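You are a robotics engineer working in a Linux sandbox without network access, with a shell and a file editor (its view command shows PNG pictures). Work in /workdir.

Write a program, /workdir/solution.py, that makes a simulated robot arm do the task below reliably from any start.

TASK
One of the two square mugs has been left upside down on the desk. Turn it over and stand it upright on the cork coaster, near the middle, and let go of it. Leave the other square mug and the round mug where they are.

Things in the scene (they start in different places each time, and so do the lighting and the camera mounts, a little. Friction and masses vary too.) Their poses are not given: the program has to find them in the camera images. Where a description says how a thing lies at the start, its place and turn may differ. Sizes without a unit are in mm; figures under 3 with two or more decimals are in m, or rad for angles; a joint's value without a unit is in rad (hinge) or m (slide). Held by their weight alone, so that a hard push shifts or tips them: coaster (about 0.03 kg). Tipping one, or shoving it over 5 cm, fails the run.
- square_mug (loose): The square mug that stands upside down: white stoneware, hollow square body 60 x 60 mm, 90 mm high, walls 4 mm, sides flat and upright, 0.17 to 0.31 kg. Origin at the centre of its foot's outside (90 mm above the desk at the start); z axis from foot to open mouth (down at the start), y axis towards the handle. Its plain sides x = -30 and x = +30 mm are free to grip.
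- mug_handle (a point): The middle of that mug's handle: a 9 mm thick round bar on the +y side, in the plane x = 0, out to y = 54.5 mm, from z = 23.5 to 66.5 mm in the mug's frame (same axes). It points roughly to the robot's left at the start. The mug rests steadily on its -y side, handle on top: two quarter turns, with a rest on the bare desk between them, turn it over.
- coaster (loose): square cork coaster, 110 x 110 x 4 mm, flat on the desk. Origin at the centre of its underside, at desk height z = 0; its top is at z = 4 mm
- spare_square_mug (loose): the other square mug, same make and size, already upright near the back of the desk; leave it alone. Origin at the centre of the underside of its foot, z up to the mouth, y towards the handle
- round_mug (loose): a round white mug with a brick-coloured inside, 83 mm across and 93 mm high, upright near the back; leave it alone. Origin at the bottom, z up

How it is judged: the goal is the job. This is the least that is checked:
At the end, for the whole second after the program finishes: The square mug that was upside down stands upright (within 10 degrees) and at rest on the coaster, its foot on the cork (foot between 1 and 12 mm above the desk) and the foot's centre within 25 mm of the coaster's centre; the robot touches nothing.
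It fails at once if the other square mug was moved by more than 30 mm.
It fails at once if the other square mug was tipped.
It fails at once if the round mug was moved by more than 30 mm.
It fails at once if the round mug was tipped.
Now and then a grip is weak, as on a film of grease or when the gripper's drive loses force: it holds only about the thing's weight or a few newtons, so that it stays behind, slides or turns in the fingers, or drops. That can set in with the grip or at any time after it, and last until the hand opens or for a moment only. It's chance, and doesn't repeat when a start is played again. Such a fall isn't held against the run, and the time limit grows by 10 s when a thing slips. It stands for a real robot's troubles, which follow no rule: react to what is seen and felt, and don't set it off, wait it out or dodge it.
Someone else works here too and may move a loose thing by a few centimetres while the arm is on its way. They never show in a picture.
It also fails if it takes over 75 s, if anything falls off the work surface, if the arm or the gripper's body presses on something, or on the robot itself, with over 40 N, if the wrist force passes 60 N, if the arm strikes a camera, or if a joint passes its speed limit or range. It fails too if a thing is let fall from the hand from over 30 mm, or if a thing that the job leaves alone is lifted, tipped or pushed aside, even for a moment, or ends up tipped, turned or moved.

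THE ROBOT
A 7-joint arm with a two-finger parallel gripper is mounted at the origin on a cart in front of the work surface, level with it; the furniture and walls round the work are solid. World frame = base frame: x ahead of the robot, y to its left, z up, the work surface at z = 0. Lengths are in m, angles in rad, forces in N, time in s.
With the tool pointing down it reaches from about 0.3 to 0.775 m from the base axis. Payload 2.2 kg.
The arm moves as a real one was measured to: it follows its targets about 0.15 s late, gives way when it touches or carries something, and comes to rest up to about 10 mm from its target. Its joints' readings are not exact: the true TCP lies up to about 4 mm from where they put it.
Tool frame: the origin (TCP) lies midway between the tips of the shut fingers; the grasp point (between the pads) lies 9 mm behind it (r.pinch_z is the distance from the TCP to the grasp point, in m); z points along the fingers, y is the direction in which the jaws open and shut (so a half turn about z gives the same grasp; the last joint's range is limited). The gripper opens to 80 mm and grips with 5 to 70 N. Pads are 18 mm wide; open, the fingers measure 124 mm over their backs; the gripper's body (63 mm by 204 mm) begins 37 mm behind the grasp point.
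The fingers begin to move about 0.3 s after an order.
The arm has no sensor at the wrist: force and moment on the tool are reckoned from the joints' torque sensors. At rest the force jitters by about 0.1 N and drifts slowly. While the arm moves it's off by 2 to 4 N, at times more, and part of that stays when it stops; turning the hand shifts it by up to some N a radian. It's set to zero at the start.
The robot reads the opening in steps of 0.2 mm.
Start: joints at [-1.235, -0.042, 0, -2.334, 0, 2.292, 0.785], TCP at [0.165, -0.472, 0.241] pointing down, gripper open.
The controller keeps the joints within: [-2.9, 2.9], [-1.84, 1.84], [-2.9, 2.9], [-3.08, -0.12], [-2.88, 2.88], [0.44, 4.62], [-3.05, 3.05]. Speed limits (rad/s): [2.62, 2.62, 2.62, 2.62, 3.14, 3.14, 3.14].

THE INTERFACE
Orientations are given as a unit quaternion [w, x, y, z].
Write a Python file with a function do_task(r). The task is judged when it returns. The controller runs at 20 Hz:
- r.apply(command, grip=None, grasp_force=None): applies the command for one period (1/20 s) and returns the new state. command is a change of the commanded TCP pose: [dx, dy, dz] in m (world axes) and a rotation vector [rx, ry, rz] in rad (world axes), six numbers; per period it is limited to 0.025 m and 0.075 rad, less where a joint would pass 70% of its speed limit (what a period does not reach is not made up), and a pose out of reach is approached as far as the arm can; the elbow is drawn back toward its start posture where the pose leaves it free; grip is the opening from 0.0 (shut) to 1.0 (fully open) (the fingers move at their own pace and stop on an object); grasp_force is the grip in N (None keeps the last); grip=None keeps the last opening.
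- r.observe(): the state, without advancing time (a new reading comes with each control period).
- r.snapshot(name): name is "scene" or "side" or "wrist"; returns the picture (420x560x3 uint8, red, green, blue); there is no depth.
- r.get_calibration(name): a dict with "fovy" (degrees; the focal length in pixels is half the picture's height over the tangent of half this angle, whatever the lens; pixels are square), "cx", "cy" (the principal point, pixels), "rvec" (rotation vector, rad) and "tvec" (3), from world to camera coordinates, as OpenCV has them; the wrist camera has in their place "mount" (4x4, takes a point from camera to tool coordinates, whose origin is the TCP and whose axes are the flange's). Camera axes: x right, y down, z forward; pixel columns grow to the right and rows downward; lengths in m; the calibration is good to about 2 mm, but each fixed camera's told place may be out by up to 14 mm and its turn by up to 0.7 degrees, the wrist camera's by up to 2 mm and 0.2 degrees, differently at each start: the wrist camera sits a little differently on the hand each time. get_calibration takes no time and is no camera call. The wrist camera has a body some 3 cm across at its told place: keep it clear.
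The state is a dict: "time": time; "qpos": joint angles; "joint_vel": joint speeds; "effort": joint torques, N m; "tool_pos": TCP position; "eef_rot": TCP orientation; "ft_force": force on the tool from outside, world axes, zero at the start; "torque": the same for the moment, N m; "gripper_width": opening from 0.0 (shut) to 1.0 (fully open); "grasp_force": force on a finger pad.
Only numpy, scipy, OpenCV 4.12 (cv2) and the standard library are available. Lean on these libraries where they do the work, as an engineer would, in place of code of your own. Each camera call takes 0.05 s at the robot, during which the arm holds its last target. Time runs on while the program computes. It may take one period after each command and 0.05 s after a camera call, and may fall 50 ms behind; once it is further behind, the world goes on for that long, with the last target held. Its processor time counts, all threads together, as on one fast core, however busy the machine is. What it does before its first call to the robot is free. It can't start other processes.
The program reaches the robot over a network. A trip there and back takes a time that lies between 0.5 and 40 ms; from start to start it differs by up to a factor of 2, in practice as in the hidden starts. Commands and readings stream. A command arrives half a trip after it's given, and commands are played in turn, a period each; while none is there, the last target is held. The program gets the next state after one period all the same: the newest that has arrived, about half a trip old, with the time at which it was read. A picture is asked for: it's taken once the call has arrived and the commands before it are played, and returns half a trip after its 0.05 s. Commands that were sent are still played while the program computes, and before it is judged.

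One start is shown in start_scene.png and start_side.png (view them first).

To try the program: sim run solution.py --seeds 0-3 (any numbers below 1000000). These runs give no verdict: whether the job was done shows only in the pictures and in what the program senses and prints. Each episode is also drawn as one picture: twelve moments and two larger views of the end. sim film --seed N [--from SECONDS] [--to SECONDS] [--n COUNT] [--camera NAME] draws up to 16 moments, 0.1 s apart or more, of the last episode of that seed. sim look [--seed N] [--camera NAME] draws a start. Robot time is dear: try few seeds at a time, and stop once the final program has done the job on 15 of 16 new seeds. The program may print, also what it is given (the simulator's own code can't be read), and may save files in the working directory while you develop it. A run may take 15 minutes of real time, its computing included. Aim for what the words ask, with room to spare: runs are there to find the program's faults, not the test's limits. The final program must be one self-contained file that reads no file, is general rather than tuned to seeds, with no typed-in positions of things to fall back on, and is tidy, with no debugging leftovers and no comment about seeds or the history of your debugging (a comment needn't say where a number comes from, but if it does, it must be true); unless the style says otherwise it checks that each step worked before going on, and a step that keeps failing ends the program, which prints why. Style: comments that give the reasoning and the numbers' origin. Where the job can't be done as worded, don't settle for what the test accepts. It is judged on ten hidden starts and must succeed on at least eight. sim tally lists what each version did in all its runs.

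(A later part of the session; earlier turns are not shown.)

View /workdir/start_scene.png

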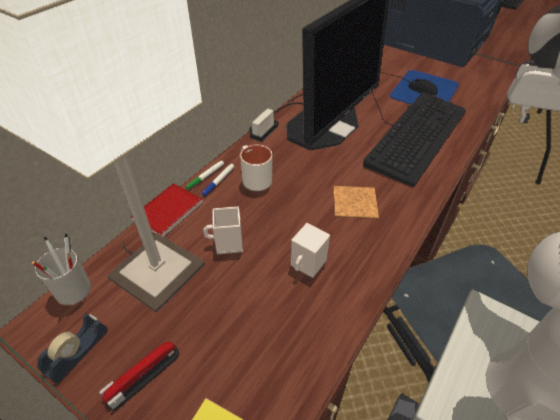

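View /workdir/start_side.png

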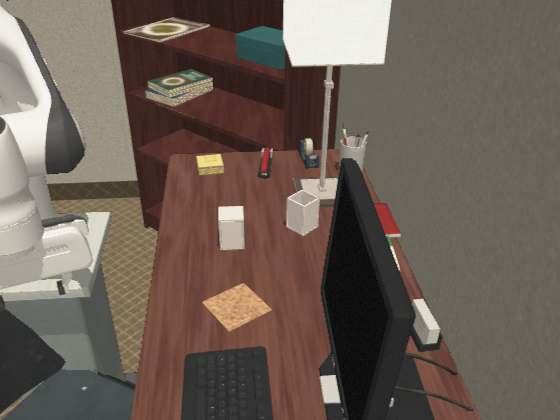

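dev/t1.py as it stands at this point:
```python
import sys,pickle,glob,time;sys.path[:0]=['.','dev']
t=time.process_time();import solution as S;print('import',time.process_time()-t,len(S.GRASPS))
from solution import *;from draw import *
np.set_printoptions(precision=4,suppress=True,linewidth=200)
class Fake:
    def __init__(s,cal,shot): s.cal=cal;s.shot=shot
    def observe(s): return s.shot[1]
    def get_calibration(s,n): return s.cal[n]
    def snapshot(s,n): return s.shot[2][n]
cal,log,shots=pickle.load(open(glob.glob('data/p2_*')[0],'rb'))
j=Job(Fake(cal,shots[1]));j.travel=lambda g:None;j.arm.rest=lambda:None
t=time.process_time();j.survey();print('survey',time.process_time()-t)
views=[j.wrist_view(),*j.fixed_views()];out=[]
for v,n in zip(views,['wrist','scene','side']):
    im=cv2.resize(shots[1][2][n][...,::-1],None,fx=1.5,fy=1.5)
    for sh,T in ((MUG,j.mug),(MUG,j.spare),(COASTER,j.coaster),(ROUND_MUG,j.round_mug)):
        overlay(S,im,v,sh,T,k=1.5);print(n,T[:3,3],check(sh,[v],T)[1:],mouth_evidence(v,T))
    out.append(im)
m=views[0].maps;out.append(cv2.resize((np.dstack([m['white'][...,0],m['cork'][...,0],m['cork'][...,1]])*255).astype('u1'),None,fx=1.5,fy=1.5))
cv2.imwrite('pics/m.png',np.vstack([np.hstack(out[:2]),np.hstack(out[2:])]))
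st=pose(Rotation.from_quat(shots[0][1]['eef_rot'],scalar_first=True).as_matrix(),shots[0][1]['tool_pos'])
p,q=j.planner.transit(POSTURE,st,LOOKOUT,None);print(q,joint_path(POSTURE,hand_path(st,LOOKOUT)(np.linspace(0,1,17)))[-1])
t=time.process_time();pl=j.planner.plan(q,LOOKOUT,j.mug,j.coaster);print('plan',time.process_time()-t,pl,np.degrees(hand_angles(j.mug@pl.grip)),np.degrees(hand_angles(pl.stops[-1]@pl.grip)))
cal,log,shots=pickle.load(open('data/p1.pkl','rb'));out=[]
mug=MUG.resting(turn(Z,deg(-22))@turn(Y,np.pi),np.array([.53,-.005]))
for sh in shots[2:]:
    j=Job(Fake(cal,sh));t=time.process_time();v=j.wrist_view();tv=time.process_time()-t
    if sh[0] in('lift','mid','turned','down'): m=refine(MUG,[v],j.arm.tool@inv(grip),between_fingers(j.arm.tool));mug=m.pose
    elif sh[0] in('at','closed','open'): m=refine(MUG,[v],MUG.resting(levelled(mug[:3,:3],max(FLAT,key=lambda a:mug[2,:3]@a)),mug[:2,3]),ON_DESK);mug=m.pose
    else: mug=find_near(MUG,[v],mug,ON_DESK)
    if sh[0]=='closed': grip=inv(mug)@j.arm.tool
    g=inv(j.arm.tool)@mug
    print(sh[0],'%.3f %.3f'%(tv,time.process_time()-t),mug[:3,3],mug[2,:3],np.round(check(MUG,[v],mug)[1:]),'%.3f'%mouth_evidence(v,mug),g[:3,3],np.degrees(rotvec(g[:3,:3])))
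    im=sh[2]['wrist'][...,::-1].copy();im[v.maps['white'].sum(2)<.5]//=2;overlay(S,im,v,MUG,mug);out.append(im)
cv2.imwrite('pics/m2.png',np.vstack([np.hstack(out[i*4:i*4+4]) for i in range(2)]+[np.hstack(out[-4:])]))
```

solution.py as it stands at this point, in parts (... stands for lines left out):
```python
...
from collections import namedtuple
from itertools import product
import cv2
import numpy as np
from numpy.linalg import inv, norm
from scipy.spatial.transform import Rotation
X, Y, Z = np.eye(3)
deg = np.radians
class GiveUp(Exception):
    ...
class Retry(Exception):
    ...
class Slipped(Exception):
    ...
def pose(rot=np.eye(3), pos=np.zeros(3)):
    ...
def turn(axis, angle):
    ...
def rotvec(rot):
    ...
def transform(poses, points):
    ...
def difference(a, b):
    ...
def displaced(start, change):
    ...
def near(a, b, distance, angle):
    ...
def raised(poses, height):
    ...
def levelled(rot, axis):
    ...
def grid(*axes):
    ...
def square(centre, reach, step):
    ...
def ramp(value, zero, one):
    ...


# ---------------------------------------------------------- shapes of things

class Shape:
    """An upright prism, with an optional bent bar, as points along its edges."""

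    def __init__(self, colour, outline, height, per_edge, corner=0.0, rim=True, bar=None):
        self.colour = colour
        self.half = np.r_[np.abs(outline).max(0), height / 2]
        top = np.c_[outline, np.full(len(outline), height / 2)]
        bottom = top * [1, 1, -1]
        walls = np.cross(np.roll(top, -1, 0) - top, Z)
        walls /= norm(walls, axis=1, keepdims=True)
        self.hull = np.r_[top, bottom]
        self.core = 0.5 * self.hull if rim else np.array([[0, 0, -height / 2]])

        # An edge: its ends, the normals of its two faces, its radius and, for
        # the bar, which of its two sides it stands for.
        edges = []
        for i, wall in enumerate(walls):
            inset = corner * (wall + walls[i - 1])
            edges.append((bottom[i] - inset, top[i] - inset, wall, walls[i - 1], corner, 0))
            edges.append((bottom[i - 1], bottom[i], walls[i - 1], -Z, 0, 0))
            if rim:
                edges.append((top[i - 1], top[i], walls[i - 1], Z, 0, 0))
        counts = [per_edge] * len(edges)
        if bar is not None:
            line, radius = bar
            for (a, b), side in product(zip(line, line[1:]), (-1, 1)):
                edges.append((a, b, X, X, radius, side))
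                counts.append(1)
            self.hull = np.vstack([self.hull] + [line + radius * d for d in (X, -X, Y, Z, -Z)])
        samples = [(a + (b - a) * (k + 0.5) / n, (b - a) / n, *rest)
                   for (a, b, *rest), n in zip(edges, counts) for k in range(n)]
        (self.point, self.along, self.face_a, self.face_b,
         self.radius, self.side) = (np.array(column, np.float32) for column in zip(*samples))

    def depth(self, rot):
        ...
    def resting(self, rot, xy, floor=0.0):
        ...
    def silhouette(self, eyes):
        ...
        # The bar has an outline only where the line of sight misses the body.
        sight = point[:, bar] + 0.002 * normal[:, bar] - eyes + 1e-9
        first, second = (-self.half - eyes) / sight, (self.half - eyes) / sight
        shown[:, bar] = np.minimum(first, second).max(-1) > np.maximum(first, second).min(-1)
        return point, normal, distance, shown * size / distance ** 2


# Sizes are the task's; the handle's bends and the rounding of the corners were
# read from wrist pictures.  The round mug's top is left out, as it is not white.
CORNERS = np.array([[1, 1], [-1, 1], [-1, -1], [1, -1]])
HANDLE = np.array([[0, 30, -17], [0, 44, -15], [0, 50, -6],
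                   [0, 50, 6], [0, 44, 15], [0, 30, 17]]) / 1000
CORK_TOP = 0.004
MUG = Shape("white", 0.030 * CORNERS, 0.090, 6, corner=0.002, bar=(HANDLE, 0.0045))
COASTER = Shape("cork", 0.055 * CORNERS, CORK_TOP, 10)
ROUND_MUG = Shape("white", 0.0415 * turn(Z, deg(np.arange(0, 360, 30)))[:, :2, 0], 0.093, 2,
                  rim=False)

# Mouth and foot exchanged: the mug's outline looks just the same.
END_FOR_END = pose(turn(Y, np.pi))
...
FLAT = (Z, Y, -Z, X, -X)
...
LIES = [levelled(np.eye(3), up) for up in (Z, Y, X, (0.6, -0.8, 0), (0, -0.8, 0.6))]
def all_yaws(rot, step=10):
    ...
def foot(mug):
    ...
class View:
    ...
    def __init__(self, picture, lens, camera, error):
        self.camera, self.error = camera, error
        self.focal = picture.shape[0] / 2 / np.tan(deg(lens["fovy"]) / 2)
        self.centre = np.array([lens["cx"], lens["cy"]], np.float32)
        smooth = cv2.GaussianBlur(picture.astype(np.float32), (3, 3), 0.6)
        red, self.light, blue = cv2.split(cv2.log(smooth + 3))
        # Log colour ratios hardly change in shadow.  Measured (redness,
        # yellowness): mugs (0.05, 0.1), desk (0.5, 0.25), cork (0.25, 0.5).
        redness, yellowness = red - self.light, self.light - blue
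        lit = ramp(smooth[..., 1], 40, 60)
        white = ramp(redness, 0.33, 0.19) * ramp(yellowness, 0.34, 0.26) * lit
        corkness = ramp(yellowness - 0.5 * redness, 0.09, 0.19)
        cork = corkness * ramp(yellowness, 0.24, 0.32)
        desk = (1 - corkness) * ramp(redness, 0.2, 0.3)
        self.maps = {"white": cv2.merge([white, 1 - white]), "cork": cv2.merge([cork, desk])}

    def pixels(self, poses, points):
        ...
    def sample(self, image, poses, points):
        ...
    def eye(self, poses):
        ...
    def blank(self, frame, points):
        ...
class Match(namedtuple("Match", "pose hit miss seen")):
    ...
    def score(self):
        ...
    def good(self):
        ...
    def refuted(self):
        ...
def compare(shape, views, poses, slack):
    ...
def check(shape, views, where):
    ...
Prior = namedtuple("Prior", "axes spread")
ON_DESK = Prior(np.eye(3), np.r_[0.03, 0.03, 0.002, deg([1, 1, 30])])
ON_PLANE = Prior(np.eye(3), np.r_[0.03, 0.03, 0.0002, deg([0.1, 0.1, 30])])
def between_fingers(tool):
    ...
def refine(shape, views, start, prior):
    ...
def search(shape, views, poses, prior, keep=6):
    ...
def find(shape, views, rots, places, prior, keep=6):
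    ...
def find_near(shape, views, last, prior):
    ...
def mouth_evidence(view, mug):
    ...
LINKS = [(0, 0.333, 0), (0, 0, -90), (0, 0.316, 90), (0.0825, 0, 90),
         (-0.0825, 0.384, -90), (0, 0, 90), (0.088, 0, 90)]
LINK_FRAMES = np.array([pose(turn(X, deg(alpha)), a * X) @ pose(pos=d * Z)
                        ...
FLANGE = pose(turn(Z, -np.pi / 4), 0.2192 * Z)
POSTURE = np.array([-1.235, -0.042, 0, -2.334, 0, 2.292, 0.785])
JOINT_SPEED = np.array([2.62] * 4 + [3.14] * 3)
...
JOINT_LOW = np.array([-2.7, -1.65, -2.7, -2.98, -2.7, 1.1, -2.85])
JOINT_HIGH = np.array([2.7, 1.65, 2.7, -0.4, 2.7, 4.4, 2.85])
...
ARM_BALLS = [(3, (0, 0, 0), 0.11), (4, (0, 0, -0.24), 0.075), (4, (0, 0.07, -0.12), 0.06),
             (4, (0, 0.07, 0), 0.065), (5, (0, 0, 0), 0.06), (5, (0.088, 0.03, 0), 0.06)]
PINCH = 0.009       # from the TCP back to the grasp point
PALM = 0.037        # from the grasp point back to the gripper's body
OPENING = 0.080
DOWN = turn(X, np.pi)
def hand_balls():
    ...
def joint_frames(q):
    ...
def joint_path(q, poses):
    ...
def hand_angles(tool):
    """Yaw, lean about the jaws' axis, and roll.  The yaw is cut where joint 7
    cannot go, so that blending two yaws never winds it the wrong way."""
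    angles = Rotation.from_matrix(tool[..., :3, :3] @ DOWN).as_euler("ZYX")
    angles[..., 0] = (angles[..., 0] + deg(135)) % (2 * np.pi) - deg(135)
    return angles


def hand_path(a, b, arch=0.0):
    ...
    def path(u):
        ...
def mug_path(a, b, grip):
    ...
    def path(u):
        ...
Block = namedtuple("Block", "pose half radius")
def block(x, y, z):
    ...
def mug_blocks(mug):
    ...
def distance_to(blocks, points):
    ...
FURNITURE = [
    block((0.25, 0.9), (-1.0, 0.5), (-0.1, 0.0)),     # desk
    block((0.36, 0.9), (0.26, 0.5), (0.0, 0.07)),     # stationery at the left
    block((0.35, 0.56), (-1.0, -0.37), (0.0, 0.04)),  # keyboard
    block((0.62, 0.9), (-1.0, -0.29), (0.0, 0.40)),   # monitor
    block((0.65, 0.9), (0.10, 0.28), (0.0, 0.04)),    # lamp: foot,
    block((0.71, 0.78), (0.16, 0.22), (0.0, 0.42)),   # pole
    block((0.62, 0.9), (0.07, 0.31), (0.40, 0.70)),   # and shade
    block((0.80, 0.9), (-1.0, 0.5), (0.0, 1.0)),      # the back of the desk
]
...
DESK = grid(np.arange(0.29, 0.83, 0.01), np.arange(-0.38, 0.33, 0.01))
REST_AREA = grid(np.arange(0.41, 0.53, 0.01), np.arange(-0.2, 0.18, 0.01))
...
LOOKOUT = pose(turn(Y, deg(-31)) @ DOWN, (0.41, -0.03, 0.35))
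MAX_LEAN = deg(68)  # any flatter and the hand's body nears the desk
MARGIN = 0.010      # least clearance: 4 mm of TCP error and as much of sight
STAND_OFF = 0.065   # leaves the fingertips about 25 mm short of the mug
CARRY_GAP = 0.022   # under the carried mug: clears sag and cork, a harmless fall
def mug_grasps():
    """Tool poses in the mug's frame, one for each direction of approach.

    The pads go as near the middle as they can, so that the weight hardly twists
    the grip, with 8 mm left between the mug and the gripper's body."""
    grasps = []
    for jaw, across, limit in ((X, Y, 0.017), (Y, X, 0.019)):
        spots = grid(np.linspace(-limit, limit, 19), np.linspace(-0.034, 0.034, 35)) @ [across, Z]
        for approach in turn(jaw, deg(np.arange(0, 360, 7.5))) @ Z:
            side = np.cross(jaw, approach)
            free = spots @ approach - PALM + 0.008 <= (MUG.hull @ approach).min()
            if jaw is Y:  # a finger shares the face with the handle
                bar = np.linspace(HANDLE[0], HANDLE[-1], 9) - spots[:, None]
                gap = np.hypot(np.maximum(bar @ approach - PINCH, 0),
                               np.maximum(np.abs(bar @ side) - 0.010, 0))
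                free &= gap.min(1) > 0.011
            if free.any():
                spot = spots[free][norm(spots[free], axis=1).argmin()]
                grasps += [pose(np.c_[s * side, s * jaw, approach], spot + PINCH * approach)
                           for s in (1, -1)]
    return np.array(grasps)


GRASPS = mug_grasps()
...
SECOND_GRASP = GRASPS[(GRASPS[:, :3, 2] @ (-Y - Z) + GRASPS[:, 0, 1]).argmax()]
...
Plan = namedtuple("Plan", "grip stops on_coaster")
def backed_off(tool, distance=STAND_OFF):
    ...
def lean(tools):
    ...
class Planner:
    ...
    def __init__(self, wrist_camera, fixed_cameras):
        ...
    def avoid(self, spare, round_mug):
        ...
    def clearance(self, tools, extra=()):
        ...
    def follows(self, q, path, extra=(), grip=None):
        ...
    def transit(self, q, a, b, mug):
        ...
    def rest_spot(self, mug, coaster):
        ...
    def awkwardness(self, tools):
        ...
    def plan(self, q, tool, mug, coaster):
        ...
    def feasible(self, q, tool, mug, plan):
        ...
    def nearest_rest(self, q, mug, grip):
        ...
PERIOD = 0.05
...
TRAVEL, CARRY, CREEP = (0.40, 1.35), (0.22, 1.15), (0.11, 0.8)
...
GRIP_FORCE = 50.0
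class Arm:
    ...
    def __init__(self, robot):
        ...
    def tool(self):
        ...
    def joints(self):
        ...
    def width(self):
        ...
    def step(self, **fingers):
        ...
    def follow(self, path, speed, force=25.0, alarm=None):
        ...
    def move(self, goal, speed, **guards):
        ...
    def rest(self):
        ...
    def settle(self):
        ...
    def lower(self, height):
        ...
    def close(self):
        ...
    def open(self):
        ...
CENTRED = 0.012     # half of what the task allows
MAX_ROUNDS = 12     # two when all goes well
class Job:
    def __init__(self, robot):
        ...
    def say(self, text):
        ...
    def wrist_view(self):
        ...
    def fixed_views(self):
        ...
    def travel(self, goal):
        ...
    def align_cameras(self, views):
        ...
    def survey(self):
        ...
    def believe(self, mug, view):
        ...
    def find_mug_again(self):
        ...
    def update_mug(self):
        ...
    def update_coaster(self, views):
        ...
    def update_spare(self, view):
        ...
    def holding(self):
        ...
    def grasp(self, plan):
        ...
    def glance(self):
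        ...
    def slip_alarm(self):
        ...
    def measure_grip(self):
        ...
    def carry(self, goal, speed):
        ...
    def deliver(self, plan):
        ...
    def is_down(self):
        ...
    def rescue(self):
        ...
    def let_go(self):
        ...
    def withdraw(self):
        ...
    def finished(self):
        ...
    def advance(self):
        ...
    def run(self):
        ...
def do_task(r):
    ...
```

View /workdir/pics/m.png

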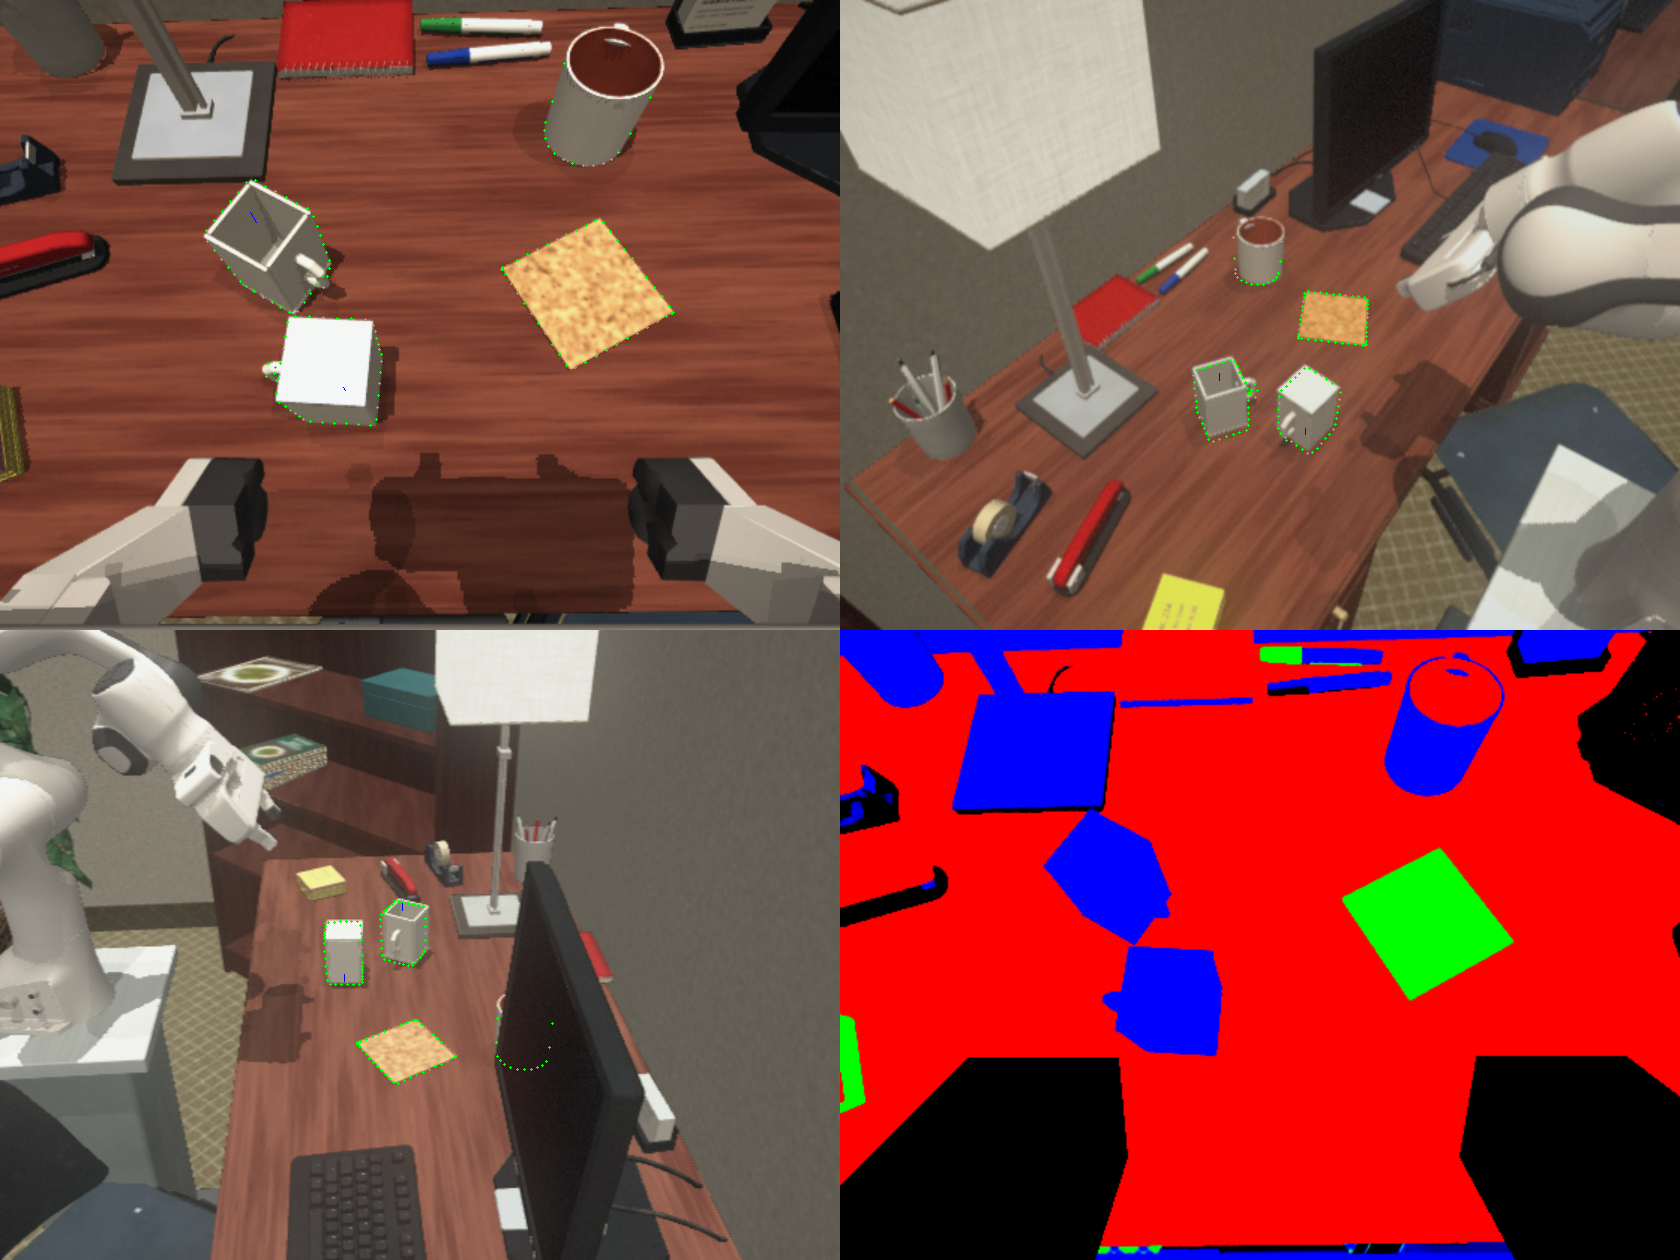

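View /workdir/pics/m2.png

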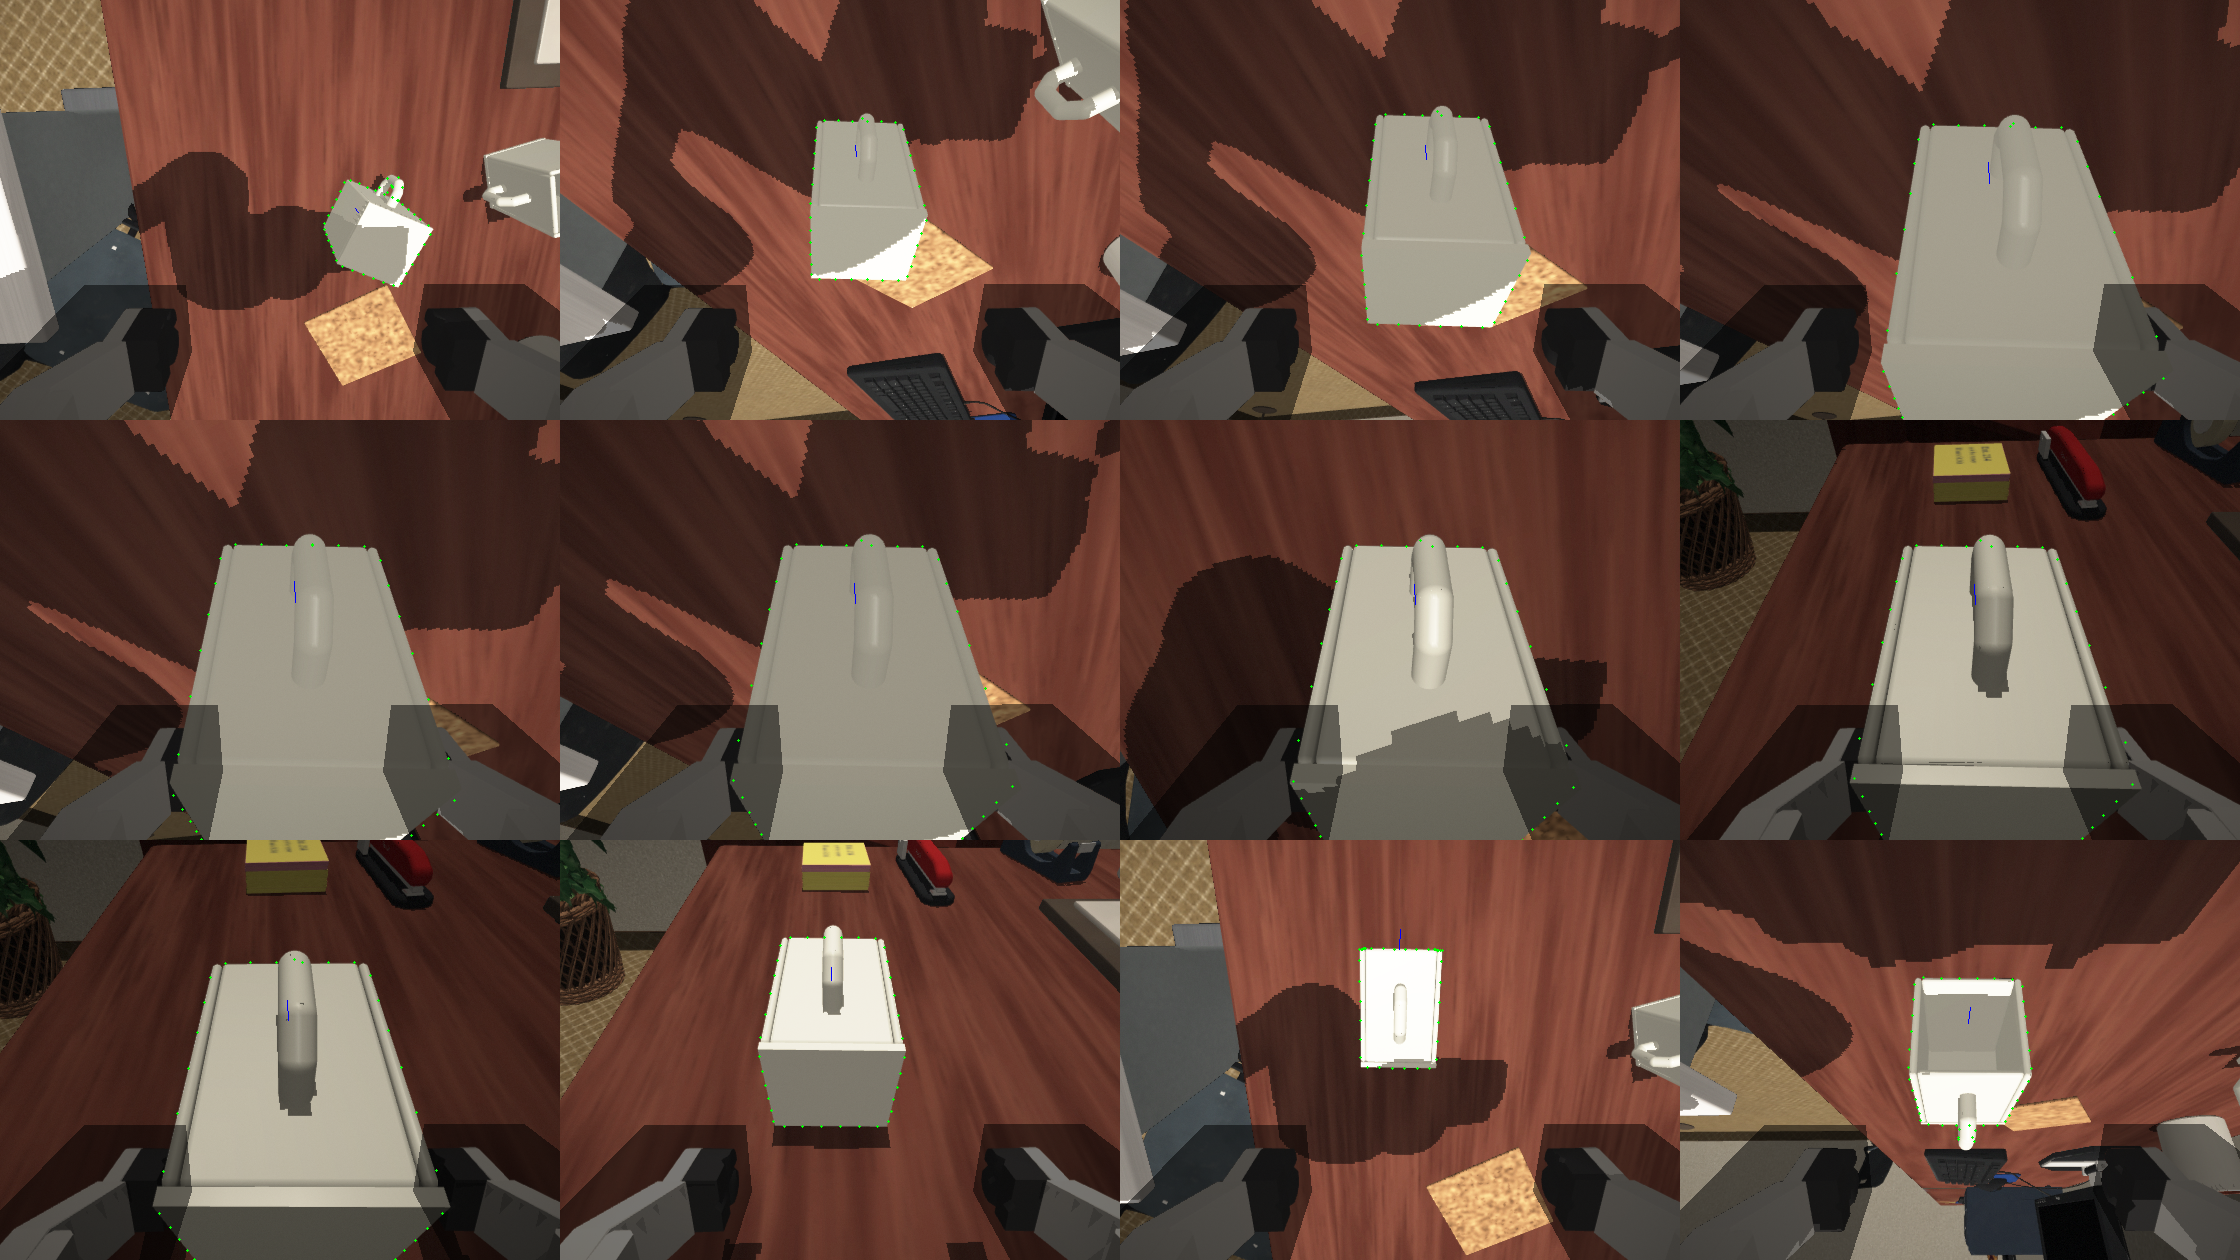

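```bash
cd /workdir; cat > dev/t2.py <<'E'
exec(open('dev/t1.py').read().split("cal,log,shots=")[0])
cal,log,shots=pickle.load(open('data/p1.pkl','rb'));D={s[0]:s for s in shots}
inv0=MUG.resting(turn(Z,deg(-22))@turn(Y,np.pi),np.array([.538,.001]));lie=MUG.resting(turn(Z,np.pi)@turn(X,np.pi/2),np.array([.444,.07]))
for half,c in ((.03,0),(.03,.001),(.03,.002),(.03,.003),(.0302,.002),(.0304,.002)):
    M=Shape("white", half * CORNERS, 0.090, 6, corner=c, bar=(HANDLE, 0.0045));o=[]
    for n,m in (('pre10',inv0),('pre5',inv0),('at',inv0),('closed',inv0),('open',lie),('back',lie),('pre',lie)):
        j=Job(Fake(cal,D[n]));v=j.wrist_view();m=refine(M,[v],m,ON_DESK).pose
        f=refine(M,[v],m,between_fingers(j.arm.tool)).pose
        up=max(FLAT,key=lambda a:f[2,:3]@a);o.append('%5.1f/%4.1f'%(np.degrees((f[:3,:3]@up)[1]),1000*(f[2,3]-.045+.015*(up is Y))))
    print(half,c,o)
out=[]
for n,m,box in (('s2',inv0,(330,150)),('pre10',None,(440,30)),('closed',inv0,(250,100)),('pre',lie,(230,220))):
    j=Job(Fake(cal,D[n]));v=j.wrist_view()
    if m is None: m=find(MUG,[v],all_yaws(np.eye(3)),square([.69,.03],.03,.005),ON_DESK)
    else: m=refine(MUG,[v],m,ON_DESK).pose
    im=cv2.resize(D[n][2]['wrist'][...,::-1],None,fx=4,fy=4,interpolation=cv2.INTER_CUBIC)
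    if m is not None:
        cv2.polylines(im,[((v.pixels(m,HANDLE)+.5)*4).astype(np.int32)],False,(255,0,0));overlay(S,im,v,MUG,m,k=4)
    out.append(im[box[1]*4:box[1]*4+700,box[0]*4:box[0]*4+480])
cv2.imwrite('pics/m.png',np.hstack(out))
E
python3 dev/t2.py
```

View /workdir/pics/m.png

```text
import 0.829510037 186
0.03 0 ['  0.4/ 0.8', '  0.0/ 0.0', ' -0.2/-0.3', '  1.2/-0.9', ' -0.6/-2.7', ' -0.3/-3.0', '  0.4/-0.9']
0.03 0.001 ['  0.8/ 1.1', '  0.6/ 0.1', '  0.7/-0.2', '  1.9/-0.6', '  0.5/-2.0', '  0.2/-2.5', '  0.1/-0.5']
0.03 0.002 ['  1.2/ 1.3', '  1.2/ 0.2', '  1.4/-0.1', '  2.5/-0.3', '  1.4/-1.4', '  0.8/-2.0', ' -0.2/-0.1']
0.03 0.003 ['  1.6/ 1.6', '  1.8/ 0.3', '  2.1/ 0.0', '  2.5/ 0.8', '  2.4/-0.9', '  1.4/-1.6', ' -0.5/ 0.3']
0.0302 0.002 ['  0.9/ 0.6', '  0.9/-0.2', '  1.0/-0.3', '  2.3/-0.8', '  1.0/-2.0', '  0.5/-2.8', ' -0.1/-0.7']
0.0304 0.002 ['  0.3/-0.2', '  0.5/-0.6', '  0.2/-0.4', '  1.7/-0.8', '  0.7/-2.6', '  0.3/-3.5', '  0.0/-1.3']
```

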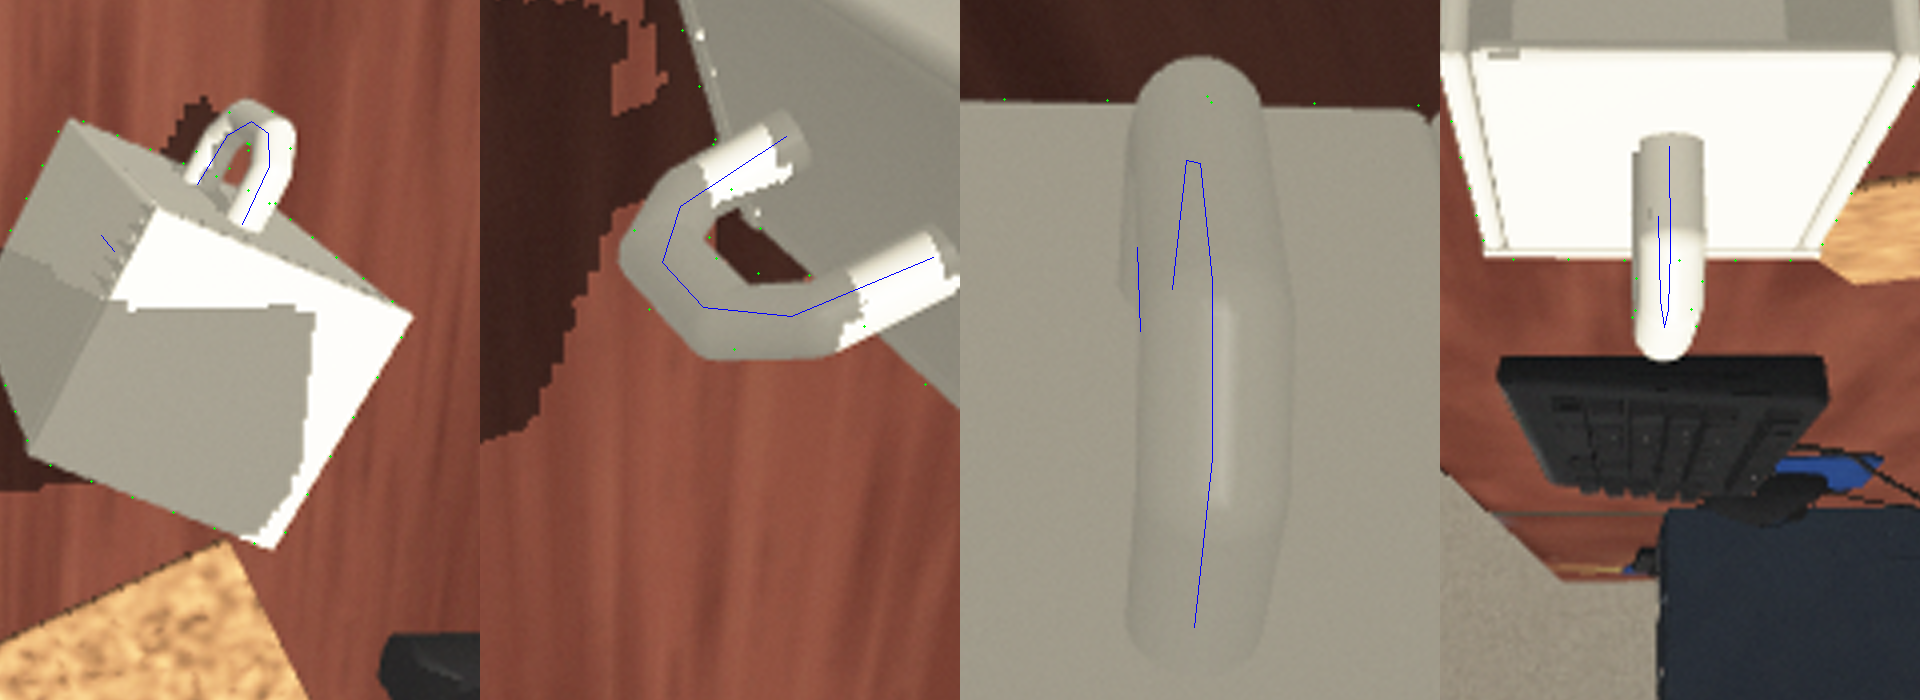

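```bash
cd /workdir; python3 - <<'E'
s=open('solution.py').read()
def rep(a,b):
    global s
    assert s.count(a)==1,a
    s=s.replace(a,b)
rep("per_edge, corner=0.0, rim=True","per_edge, rim=True")
rep("""            inset = corner * (wall + walls[i - 1])
            edges.append((bottom[i] - inset, top[i] - inset, wall, walls[i - 1], corner, 0))
""","""            edges.append((bottom[i], top[i], wall, walls[i - 1], 0, 0))
""")
rep("""# Sizes are the task's; the handle's bends and the rounding of the corners were
# read from wrist pictures.  The round mug's top is left out, as it is not white.""","""# Sizes are the task's; the handle's bends were read from wrist pictures.  The
# round mug's top is left out, as it is not white.""")
rep("""[0, 44, -15], [0, 50, -6],
                   [0, 50, 6], [0, 44, 15]""","""[0, 44, -17], [0, 50, -9],
                   [0, 50, 9], [0, 44, 17]""")
rep("6, corner=0.002, bar","6, bar")
rep("""        self.maps = {"white": cv2.merge([white, 1 - white]), "cork": cv2.merge([cork, desk])}
""","""        # What is dark and grey, like the monitor, may be hiding a mug.
        coloured = (1 - grey) * ramp(smooth[..., 0], 18, 26)
        self.maps = {"white": cv2.merge([grey * ramp(smooth[..., 1], 40, 60), coloured]),
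                     "cork": cv2.merge([cork, desk])}
""")
rep("""        lit = ramp(smooth[..., 1], 40, 60)
        white = ramp(redness, 0.33, 0.19) * ramp(yellowness, 0.34, 0.26) * lit
""","""        grey = ramp(redness, 0.33, 0.19) * ramp(yellowness, 0.34, 0.26)
""")
rep("""    the grip, with 8 mm left between the mug and the gripper's body.\"\"\"
    grasps = []
    for jaw, across, limit in ((X, Y, 0.017), (Y, X, 0.019)):""","""    the grip, with 8 mm left between the mug and the gripper's body; or with 18 mm
    left, to hold the body over a neighbour.  The mug's other pair of sides serves
    if it has fallen onto a plain one.\"\"\"
    grasps = []
    for jaw, across, limit, gap in ((X, Y, 0.017, 0.008), (X, Y, 0.017, 0.018), (Y, X, 0.019, 0.008)):""")
rep("PALM + 0.008 <=","PALM + gap <=")
rep("""                gap = np.hypot(np.maximum(bar @ approach - PINCH, 0),
                               np.maximum(np.abs(bar @ side) - 0.010, 0))
                free &= gap.min(1) > 0.011""","""                free &= np.hypot(np.maximum(bar @ approach - PINCH, 0),
                                 np.maximum(np.abs(bar @ side) - 0.010, 0)).min(1) > 0.011""")
open('solution.py','w').write(s)
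E
cat > dev/t3.py <<'E'
exec(open('dev/t1.py').read().split("cal,log,shots=")[0])
import collections
cal,log,shots=pickle.load(open('data/p1.pkl','rb'))
j=Job(Fake(cal,shots[0]));P=j.planner;q0=P.transit(POSTURE,j.arm.tool,LOOKOUT,None)[1]
rng=np.random.default_rng(0);U=rng.uniform
print(SECOND_GRASP)
odd=len(sys.argv)>1
res=collections.Counter()
for it in range(int(sys.argv[2]) if odd else 60):
    while 1:
        m=np.array([U(.41,.59),U(-.05,.17)]);c=np.array([U(.41,.61),U(-.25,-.1)]);sp=np.array([U(.56,.74),U(-.08,.14)]);rd=np.array([U(.68,.76),U(-.23,-.08)])
        if odd: m=np.array([U(.36,.54),U(-.2,.17)])
        if norm(m-sp)>.115+.02*odd and (odd or norm(m-c)>.14) and norm(sp-rd)>.12 and norm(c-rd)>.15 and norm(c-sp)>.15 and norm(m-rd)>.13 and not(sp[0]>.61 and sp[1]>.07):break
    rot=turn(Z,deg(U(-40,40)))@turn(Y,np.pi);k=''
    if odd: k=rng.integers(5);f=rng.integers(2);rot=turn(Z,U(0,7))@LIES[k]@(END_FOR_END[:3,:3] if f else np.eye(3));k=(int(k),int(f))
    mug=MUG.resting(rot,m);co=COASTER.resting(np.eye(3),c);P.avoid(MUG.resting(turn(Z,U(0,7)),sp),ROUND_MUG.resting(np.eye(3),rd))
    q,tool=q0,LOOKOUT;o=[]
    try:
        for step in range(5):
            t=time.process_time();pl=P.plan(q,tool,mug,co);t=time.process_time()-t
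            take,put=mug@pl.grip,pl.stops[-1]@pl.grip
            o.append('%s%s[%d,%d>%d,%d c%d,%d t%.2f]'%('xy'[int(abs(pl.grip[1,1])>.5)],'C' if pl.on_coaster else 'D',*np.degrees(hand_angles(take))[:2],*np.degrees(hand_angles(put))[:2],1000*P.clearance(take),1000*P.clearance(put),t))
            q=P.transit(q,tool,backed_off(take),mug)[1];tool=backed_off(put);q=joint_path(q,hand_path(take,tool)(np.linspace(0,1,17)))[-1];mug=pl.stops[-1]
            if pl.on_coaster:break
    except GiveUp as e:o.append('FAIL');step=-2
    res[k,step+1]+=1
    if step!=1 and not odd or step in(-2,3,4) or it<12: print(k,m.round(2),sp.round(2),c.round(2),rot[:,1].round(1),rot[:,2].round(1),*o)
print(sorted(res.items()))
E
python3 dev/t3.py; python3 dev/t3.py odd 150
```

```text
import 0.8067662139999999 260
[[ 0.      1.      0.      0.    ]
 [ 0.7071  0.     -0.7071  0.0106]
 [-0.7071  0.     -0.7071  0.0116]
 [ 0.      0.      0.      1.    ]]
import 0.836023714 260
[[ 0.      1.      0.      0.    ]
 [ 0.7071  0.     -0.7071  0.0106]
 [-0.7071  0.     -0.7071  0.0116]
 [ 0.      0.      0.      1.    ]]
(0, 0) [ 0.41 -0.04] [ 0.69 -0.04] [ 0.58 -0.24] [ 1. -0.  0.] [0. 0. 1.] yC[88,0>103,0 c69,26 t0.18]
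/workdir/dev/t3.py:20: UserWarning: Gimbal lock detected. Setting third angle to zero since it is not possible to uniquely determine all angles.
  t=time.process_time();pl=P.plan(q,tool,mug,co);t=time.process_time()-t
Traceback (most recent call last):
  File "/workdir/dev/t3.py", line 23, in <module>
    q=P.transit(q,tool,backed_off(take),mug)[1];tool=backed_off(put);q=joint_path(q,hand_path(take,tool)(np.linspace(0,1,17)))[-1];mug=pl.stops[-1]
                                                                       ~~~~~~~~~~~~~~~~~~~~~~~~~~~~~~~~~~~~~~~~~~~~~~~~~~~~~~~^^^^
TypeError: 'NoneType' object is not subscriptable
/workdir/dev/t3.py:20: UserWarning: Gimbal lock detected. Setting third angle to zero since it is not possible to uniquely determine all angles.
  t=time.process_time();pl=P.plan(q,tool,mug,co);t=time.process_time()-t
Traceback (most recent call last):
  File "/workdir/dev/t3.py", line 23, in <module>
    q=P.transit(q,tool,backed_off(take),mug)[1];tool=backed_off(put);q=joint_path(q,hand_path(take,tool)(np.linspace(0,1,17)))[-1];mug=pl.stops[-1]
                                                                       ~~~~~~~~~~~~~~~~~~~~~~~~~~~~~~~~~~~~~~~~~~~~~~~~~~~~~~~^^^^
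TypeError: 'NoneType' object is not subscriptable
```

```bash
cd /workdir; python3 - <<'E'
s=open('solution.py').read()
def rep(a,b):
    global s
    assert s.count(a)==1,a
    s=s.replace(a,b)
rep("""    angles = Rotation.from_matrix(tool[..., :3, :3] @ DOWN).as_euler("ZYX")
    angles[..., 0] = (angles[..., 0] + deg(135)) % (2 * np.pi) - deg(135)
    return angles
""","""    rot = tool[..., :3, :3] @ DOWN
    yaw = (np.arctan2(rot[..., 1, 0], rot[..., 0, 0]) + deg(135)) % (2 * np.pi) - deg(135)
    return np.stack([yaw, -np.arcsin(np.clip(rot[..., 2, 0], -1, 1)),
                     np.arctan2(rot[..., 2, 1], rot[..., 2, 2])], axis=-1)
""")
open('solution.py','w').write(s)
s=open('dev/t3.py').read()
rep("q=joint_path(q,hand_path(take,tool)(np.linspace(0,1,17)))[-1];","q1=q;jp=joint_path(q,hand_path(backed_off(take),tool)(np.linspace(0,1,17)));jp is None and print(o,q,hand_path(backed_off(take),tool)(np.linspace(0,1,3)),take,put);q=jp[-1];")
open('dev/t3.py','w').write(s)
E
python3 dev/t3.py
```

```text
import 0.789581452 260
[[ 0.      1.      0.      0.    ]
 [ 0.7071  0.     -0.7071  0.0106]
 [-0.7071  0.     -0.7071  0.0116]
 [ 0.      0.      0.      1.    ]]
 [0.51 0.16] [ 0.71 -0.07] [ 0.57 -0.25] [-0.5  0.9  0. ] [ 0.  0. -1.] xD[119,22>104,-67 c27,32 t0.06] xC[104,29>0,-60 c24,25 t0.10]
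 [0.46 0.04] [0.68 0.06] [ 0.42 -0.23] [-0.6  0.8  0. ] [ 0.  0. -1.] xD[129,45>99,-45 c46,33 t0.06] xC[99,37>54,-52 c33,34 t0.05]
 [ 0.48 -0.01] [0.61 0.07] [ 0.43 -0.16] [0.2 1.  0. ] [ 0. -0. -1.] xD[79,22>94,-67 c16,20 t0.03] xC[94,37>64,-52 c33,51 t0.06]
 [0.52 0.15] [0.65 0.01] [ 0.5  -0.11] [-0.6  0.8  0. ] [ 0.  0. -1.] xD[125,22>95,-67 c27,32 t0.04] xC[95,29>80,-60 c20,51 t0.04]
 [0.43 0.11] [0.56 0.11] [ 0.6 -0.1] [0.5 0.9 0. ] [ 0. -0. -1.] yD[-28,0>-28,0 c35,55 t0.13] xD[61,37>106,-52 c30,31 t0.05] xC[106,37>46,-52 c33,42 t0.09]
 [0.49 0.15] [ 0.67 -0.07] [ 0.42 -0.14] [-0.4  0.9  0. ] [ 0.  0. -1.] xD[110,22>95,-67 c29,32 t0.04] xC[95,29>65,-60 c20,51 t0.04]
 [0.46 0.  ] [ 0.58 -0.02] [ 0.59 -0.22] [-0.4  0.9  0. ] [ 0.  0. -1.] xD[114,52>114,-37 c30,33 t0.06] xC[114,45>-5,-45 c12,43 t0.25]
 [0.46 0.04] [0.73 0.  ] [ 0.57 -0.16] [-0.5  0.9  0. ] [ 0.  0. -1.] xD[117,45>102,-45 c46,33 t0.05] xC[102,37>27,-52 c33,38 t0.05]
 [0.42 0.09] [ 0.73 -0.05] [ 0.46 -0.14] [0.2 1.  0. ] [ 0. -0. -1.] xD[80,29>95,-60 c35,30 t0.05] xC[95,29>65,-60 c29,51 t0.04]
 [0.5  0.16] [0.61 0.11] [ 0.57 -0.2 ] [0.2 1.  0. ] [ 0. -0. -1.] xD[77,29>92,-59 c13,31 t0.04] xC[92,29>17,-60 c34,47 t0.04]
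 [0.51 0.08] [ 0.65 -0.06] [ 0.45 -0.17] [0.6 0.8 0. ] [ 0. -0. -1.] xD[50,0>50,0 c51,51 t0.41] xD[50,45>95,-44 c45,33 t0.05] xC[95,29>65,-60 c34,51 t0.04]
 [0.5  0.17] [0.7  0.03] [ 0.45 -0.11] [-0.2  1.   0. ] [ 0.  0. -1.] xD[102,22>102,-67 c29,32 t0.04] xC[102,29>72,-60 c23,51 t0.04]
 [ 0.51 -0.03] [0.65 0.01] [ 0.49 -0.24] [0.5 0.9 0. ] [ 0. -0. -1.] xD[59,0>59,0 c32,52 t0.36] xD[59,37>89,-52 c32,31 t0.05] xC[89,37>59,-52 c33,32 t0.05]
 [ 0.52 -0.02] [0.59 0.11] [ 0.56 -0.21] [-0.5  0.8  0. ] [ 0.  0. -1.] yD[31,0>31,0 c54,70 t0.11] xD[121,45>76,-44 c46,33 t0.07] xC[76,29>31,-60 c34,39 t0.04]
 [0.54 0.15] [0.71 0.05] [ 0.48 -0.21] [0.6 0.8 0. ] [ 0. -0. -1.] xD[55,0>55,0 c39,52 t0.36] xD[55,37>100,-52 c32,31 t0.05] xC[100,29>55,-60 c22,39 t0.04]
 [0.57 0.16] [0.71 0.06] [ 0.53 -0.17] [0.1 1.  0. ] [ 0. -0. -1.] xD[-94,-45>-79,45 c27,30 t0.16] xD[-79,22>-79,22 c34,34 t0.36] xD[-79,22>-79,22 c34,34 t0.35] xD[-79,22>-79,22 c34,34 t0.36] xD[-79,22>-79,22 c34,34 t0.37]
 [0.57 0.01] [0.68 0.06] [ 0.41 -0.14] [0.5 0.9 0. ] [ 0. -0. -1.] xD[59,0>59,0 c34,52 t0.23] xD[59,37>89,-52 c34,31 t0.05] xC[89,37>74,-52 c33,51 t0.05]
 [0.46 0.07] [0.57 0.14] [ 0.54 -0.22] [-0.5  0.9  0. ] [ 0.  0. -1.] yD[27,0>27,0 c45,70 t0.10] xD[117,45>117,-44 c41,33 t0.06] xC[117,37>42,-52 c33,31 t0.05]
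 [0.57 0.03] [0.7  0.01] [ 0.6  -0.11] [0.5 0.9 0. ] [ 0. -0. -1.] yD[-29,-7>-29,-7 c52,66 t0.14] yD[-29,0>-29,0 c69,69 t0.43] yD[-29,0>-29,0 c69,69 t0.44] yD[-29,0>-29,0 c69,69 t0.44] yD[-29,0>-29,0 c69,69 t0.43]
 [0.46 0.14] [0.58 0.04] [ 0.47 -0.18] [-0.4  0.9  0. ] [ 0.  0. -1.] xD[114,22>84,-67 c31,19 t0.04] xD[84,-22>99,-22 c19,23 t0.32] xC[-80,-37>-110,52 c33,34 t0.03]
 [0.51 0.14] [0.57 0.03] [ 0.54 -0.16] [-0.6  0.8  0. ] [ 0.  0. -1.] xD[126,22>66,-67 c28,32 t0.04] xD[66,-22>96,-22 c29,18 t0.22] xD[-83,-22>6,-22 c34,34 t0.30] xD[186,22>186,22 c34,34 t0.39] xD[186,22>186,22 c34,34 t0.38]
[(('', 2), 49), (('', 3), 8), (('', 5), 3)]
```

```bash
cd /workdir; python3 - <<'E'
s=open('dev/t3.py').read()
s=s.replace("res=collections.Counter()","""res=collections.Counter();why=collections.Counter()
def follows(q,path,extra=(),grip=None,f=P.follows):
    r=f(q,path,extra,grip)
    if r is None:
        tools=path(np.linspace(0,1,17));room=P.clearance(tools,extra);tag='T' if len(extra) else 'C' if grip is not None else 'A'
        jp=joint_path(q,tools)
        if room.min()<min(MARGIN,room[0]-.001): w='hand'+('' if P.clearance(tools).min()<MARGIN else '-mug')
        elif jp is None:w='ik'
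        elif (jp<JOINT_LOW).any():w='low%s'%(np.where((jp<JOINT_LOW).any(0))[0]+1)
        elif (jp>JOINT_HIGH).any():w='high%s'%(np.where((jp>JOINT_HIGH).any(0))[0]+1)
        else:
            frames = np.array([joint_frames(each) for each in jp[::2]]);link, centre, radius = map(np.array, zip(*ARM_BALLS));balls = transform(frames[:, link], centre[:, None])[:, :, 0]
            d=np.array([distance_to([b],balls)-radius for b in P.fixed+P.others]);i=np.unravel_index(d.argmin(),d.shape);w='ball%d-obs%d'%(i[2],i[0]) if d.min()<MARGIN else 'carried'
        why[tag+w]+=1
    return r
P.follows=follows""").replace("rot[:,2].round(1),*o)","rot[:,2].round(1),*o,dict(why))\n    why.clear()")
open('dev/t3.py','w').write(s)
E
python3 dev/t3.py | tail -n +6
```

```text
 [0.51 0.16] [ 0.71 -0.07] [ 0.57 -0.25] [-0.5  0.9  0. ] [ 0.  0. -1.] xD[119,22>104,-67 c27,32 t0.04] xC[104,29>0,-60 c24,25 t0.11] {'Thand-mug': 4, 'Chigh[5]': 2}
 [0.46 0.04] [0.68 0.06] [ 0.42 -0.23] [-0.6  0.8  0. ] [ 0.  0. -1.] xD[129,45>99,-45 c46,33 t0.06] xC[99,37>54,-52 c33,34 t0.05] {}
 [ 0.48 -0.01] [0.61 0.07] [ 0.43 -0.16] [0.2 1.  0. ] [ 0. -0. -1.] xD[79,22>94,-67 c16,20 t0.03] xC[94,37>64,-52 c33,51 t0.06] {'Thand-mug': 2}
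 [0.52 0.15] [0.65 0.01] [ 0.5  -0.11] [-0.6  0.8  0. ] [ 0.  0. -1.] xD[125,22>95,-67 c27,32 t0.04] xC[95,29>80,-60 c20,51 t0.05] {'Thand-mug': 2}
 [0.43 0.11] [0.56 0.11] [ 0.6 -0.1] [0.5 0.9 0. ] [ 0. -0. -1.] yD[-28,0>-28,0 c35,55 t0.12] xD[61,37>106,-52 c30,31 t0.05] xC[106,37>46,-52 c33,42 t0.10] {'Ahand': 2}
 [0.49 0.15] [ 0.67 -0.07] [ 0.42 -0.14] [-0.4  0.9  0. ] [ 0.  0. -1.] xD[110,22>95,-67 c29,32 t0.04] xC[95,29>65,-60 c20,51 t0.04] {'Thand-mug': 2}
 [0.46 0.  ] [ 0.58 -0.02] [ 0.59 -0.22] [-0.4  0.9  0. ] [ 0.  0. -1.] xD[114,52>114,-37 c30,33 t0.06] xC[114,45>-5,-45 c12,43 t0.33] {'Chand': 14}
 [0.46 0.04] [0.73 0.  ] [ 0.57 -0.16] [-0.5  0.9  0. ] [ 0.  0. -1.] xD[117,45>102,-45 c46,33 t0.06] xC[102,37>27,-52 c33,38 t0.05] {}
 [0.42 0.09] [ 0.73 -0.05] [ 0.46 -0.14] [0.2 1.  0. ] [ 0. -0. -1.] xD[80,29>95,-60 c35,30 t0.05] xC[95,29>65,-60 c29,51 t0.04] {'Thand-mug': 2}
 [0.5  0.16] [0.61 0.11] [ 0.57 -0.2 ] [0.2 1.  0. ] [ 0. -0. -1.] xD[77,29>92,-59 c13,31 t0.04] xC[92,29>17,-60 c34,47 t0.04] {}
 [0.51 0.08] [ 0.65 -0.06] [ 0.45 -0.17] [0.6 0.8 0. ] [ 0. -0. -1.] xD[50,0>50,0 c51,51 t0.81] xD[50,45>95,-44 c45,33 t0.05] xC[95,29>65,-60 c34,51 t0.04] {'Tball5-obs6': 31, 'Thand': 49}
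 [0.5  0.17] [0.7  0.03] [ 0.45 -0.11] [-0.2  1.   0. ] [ 0.  0. -1.] xD[102,22>102,-67 c29,32 t0.04] xC[102,29>72,-60 c23,51 t0.04] {'Thand-mug': 2}
 [ 0.51 -0.03] [0.65 0.01] [ 0.49 -0.24] [0.5 0.9 0. ] [ 0. -0. -1.] xD[59,0>59,0 c32,52 t0.60] xD[59,37>89,-52 c32,31 t0.05] xC[89,37>59,-52 c33,32 t0.05] {'Tball5-obs6': 52}
 [ 0.52 -0.02] [0.59 0.11] [ 0.56 -0.21] [-0.5  0.8  0. ] [ 0.  0. -1.] yD[31,0>31,0 c54,70 t0.11] xD[121,45>76,-44 c46,33 t0.08] xC[76,29>31,-60 c34,39 t0.04] {'Aball5-obs3': 1}
 [0.54 0.15] [0.71 0.05] [ 0.48 -0.21] [0.6 0.8 0. ] [ 0. -0. -1.] xD[55,0>55,0 c39,52 t0.75] xD[55,37>100,-52 c32,31 t0.04] xC[100,29>55,-60 c22,39 t0.04] {'Tball5-obs6': 39, 'Thand': 41}
 [0.57 0.16] [0.71 0.06] [ 0.53 -0.17] [0.1 1.  0. ] [ 0. -0. -1.] xD[-94,-45>-79,45 c27,30 t0.38] xD[-79,22>-79,22 c34,34 t0.63] xD[-79,22>-79,22 c34,34 t0.63] xD[-79,22>-79,22 c34,34 t0.64] xD[-79,22>-79,22 c34,34 t0.63] {'Tball5-obs6': 103, 'Thand': 72, 'Clow[1]': 28, 'Thand-mug': 52, 'Tball3-obs6': 21}
 [0.57 0.01] [0.68 0.06] [ 0.41 -0.14] [0.5 0.9 0. ] [ 0. -0. -1.] xD[59,0>59,0 c34,52 t0.49] xD[59,37>89,-52 c34,31 t0.05] xC[89,37>74,-52 c33,51 t0.04] {'Tball5-obs6': 13, 'Thand': 39}
 [0.46 0.07] [0.57 0.14] [ 0.54 -0.22] [-0.5  0.9  0. ] [ 0.  0. -1.] yD[27,0>27,0 c45,70 t0.10] xD[117,45>117,-44 c41,33 t0.05] xC[117,37>42,-52 c33,31 t0.05] {}
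 [0.57 0.03] [0.7  0.01] [ 0.6  -0.11] [0.5 0.9 0. ] [ 0. -0. -1.] yD[-29,-7>-29,-7 c52,66 t0.15] yD[-29,0>-29,0 c69,69 t0.84] yD[-29,0>-29,0 c69,69 t0.83] yD[-29,0>-29,0 c69,69 t0.86] yD[-29,0>-29,0 c69,69 t0.83] {'Tball5-obs6': 168, 'Thand': 154, 'Thand-mug': 2}
 [0.46 0.14] [0.58 0.04] [ 0.47 -0.18] [-0.4  0.9  0. ] [ 0.  0. -1.] xD[114,22>84,-67 c31,19 t0.04] xD[84,-22>99,-22 c19,23 t0.76] xC[-80,-37>-110,52 c33,34 t0.04] {'Thand-mug': 48, 'Tlow[7]': 29, 'Tik': 26, 'Thigh[5]': 1}
 [0.51 0.14] [0.57 0.03] [ 0.54 -0.16] [-0.6  0.8  0. ] [ 0.  0. -1.] xD[126,22>66,-67 c28,32 t0.04] xD[66,-22>96,-22 c29,18 t0.44] xD[-83,-22>6,-22 c34,34 t0.46] xD[186,22>186,22 c34,34 t0.66] xD[186,22>186,22 c34,34 t0.66] {'Thand-mug': 37, 'Tlow[7]': 14, 'Tik': 75, 'Thigh[5]': 9, 'Chand': 15, 'Alow[1]': 1, 'Clow[1]': 1, 'Tlow[4]': 40, 'Alow[5]': 3, 'Tlow[5]': 45, 'Cball5-obs5': 1}
[(('', 2), 49), (('', 3), 8), (('', 5), 3)]
```

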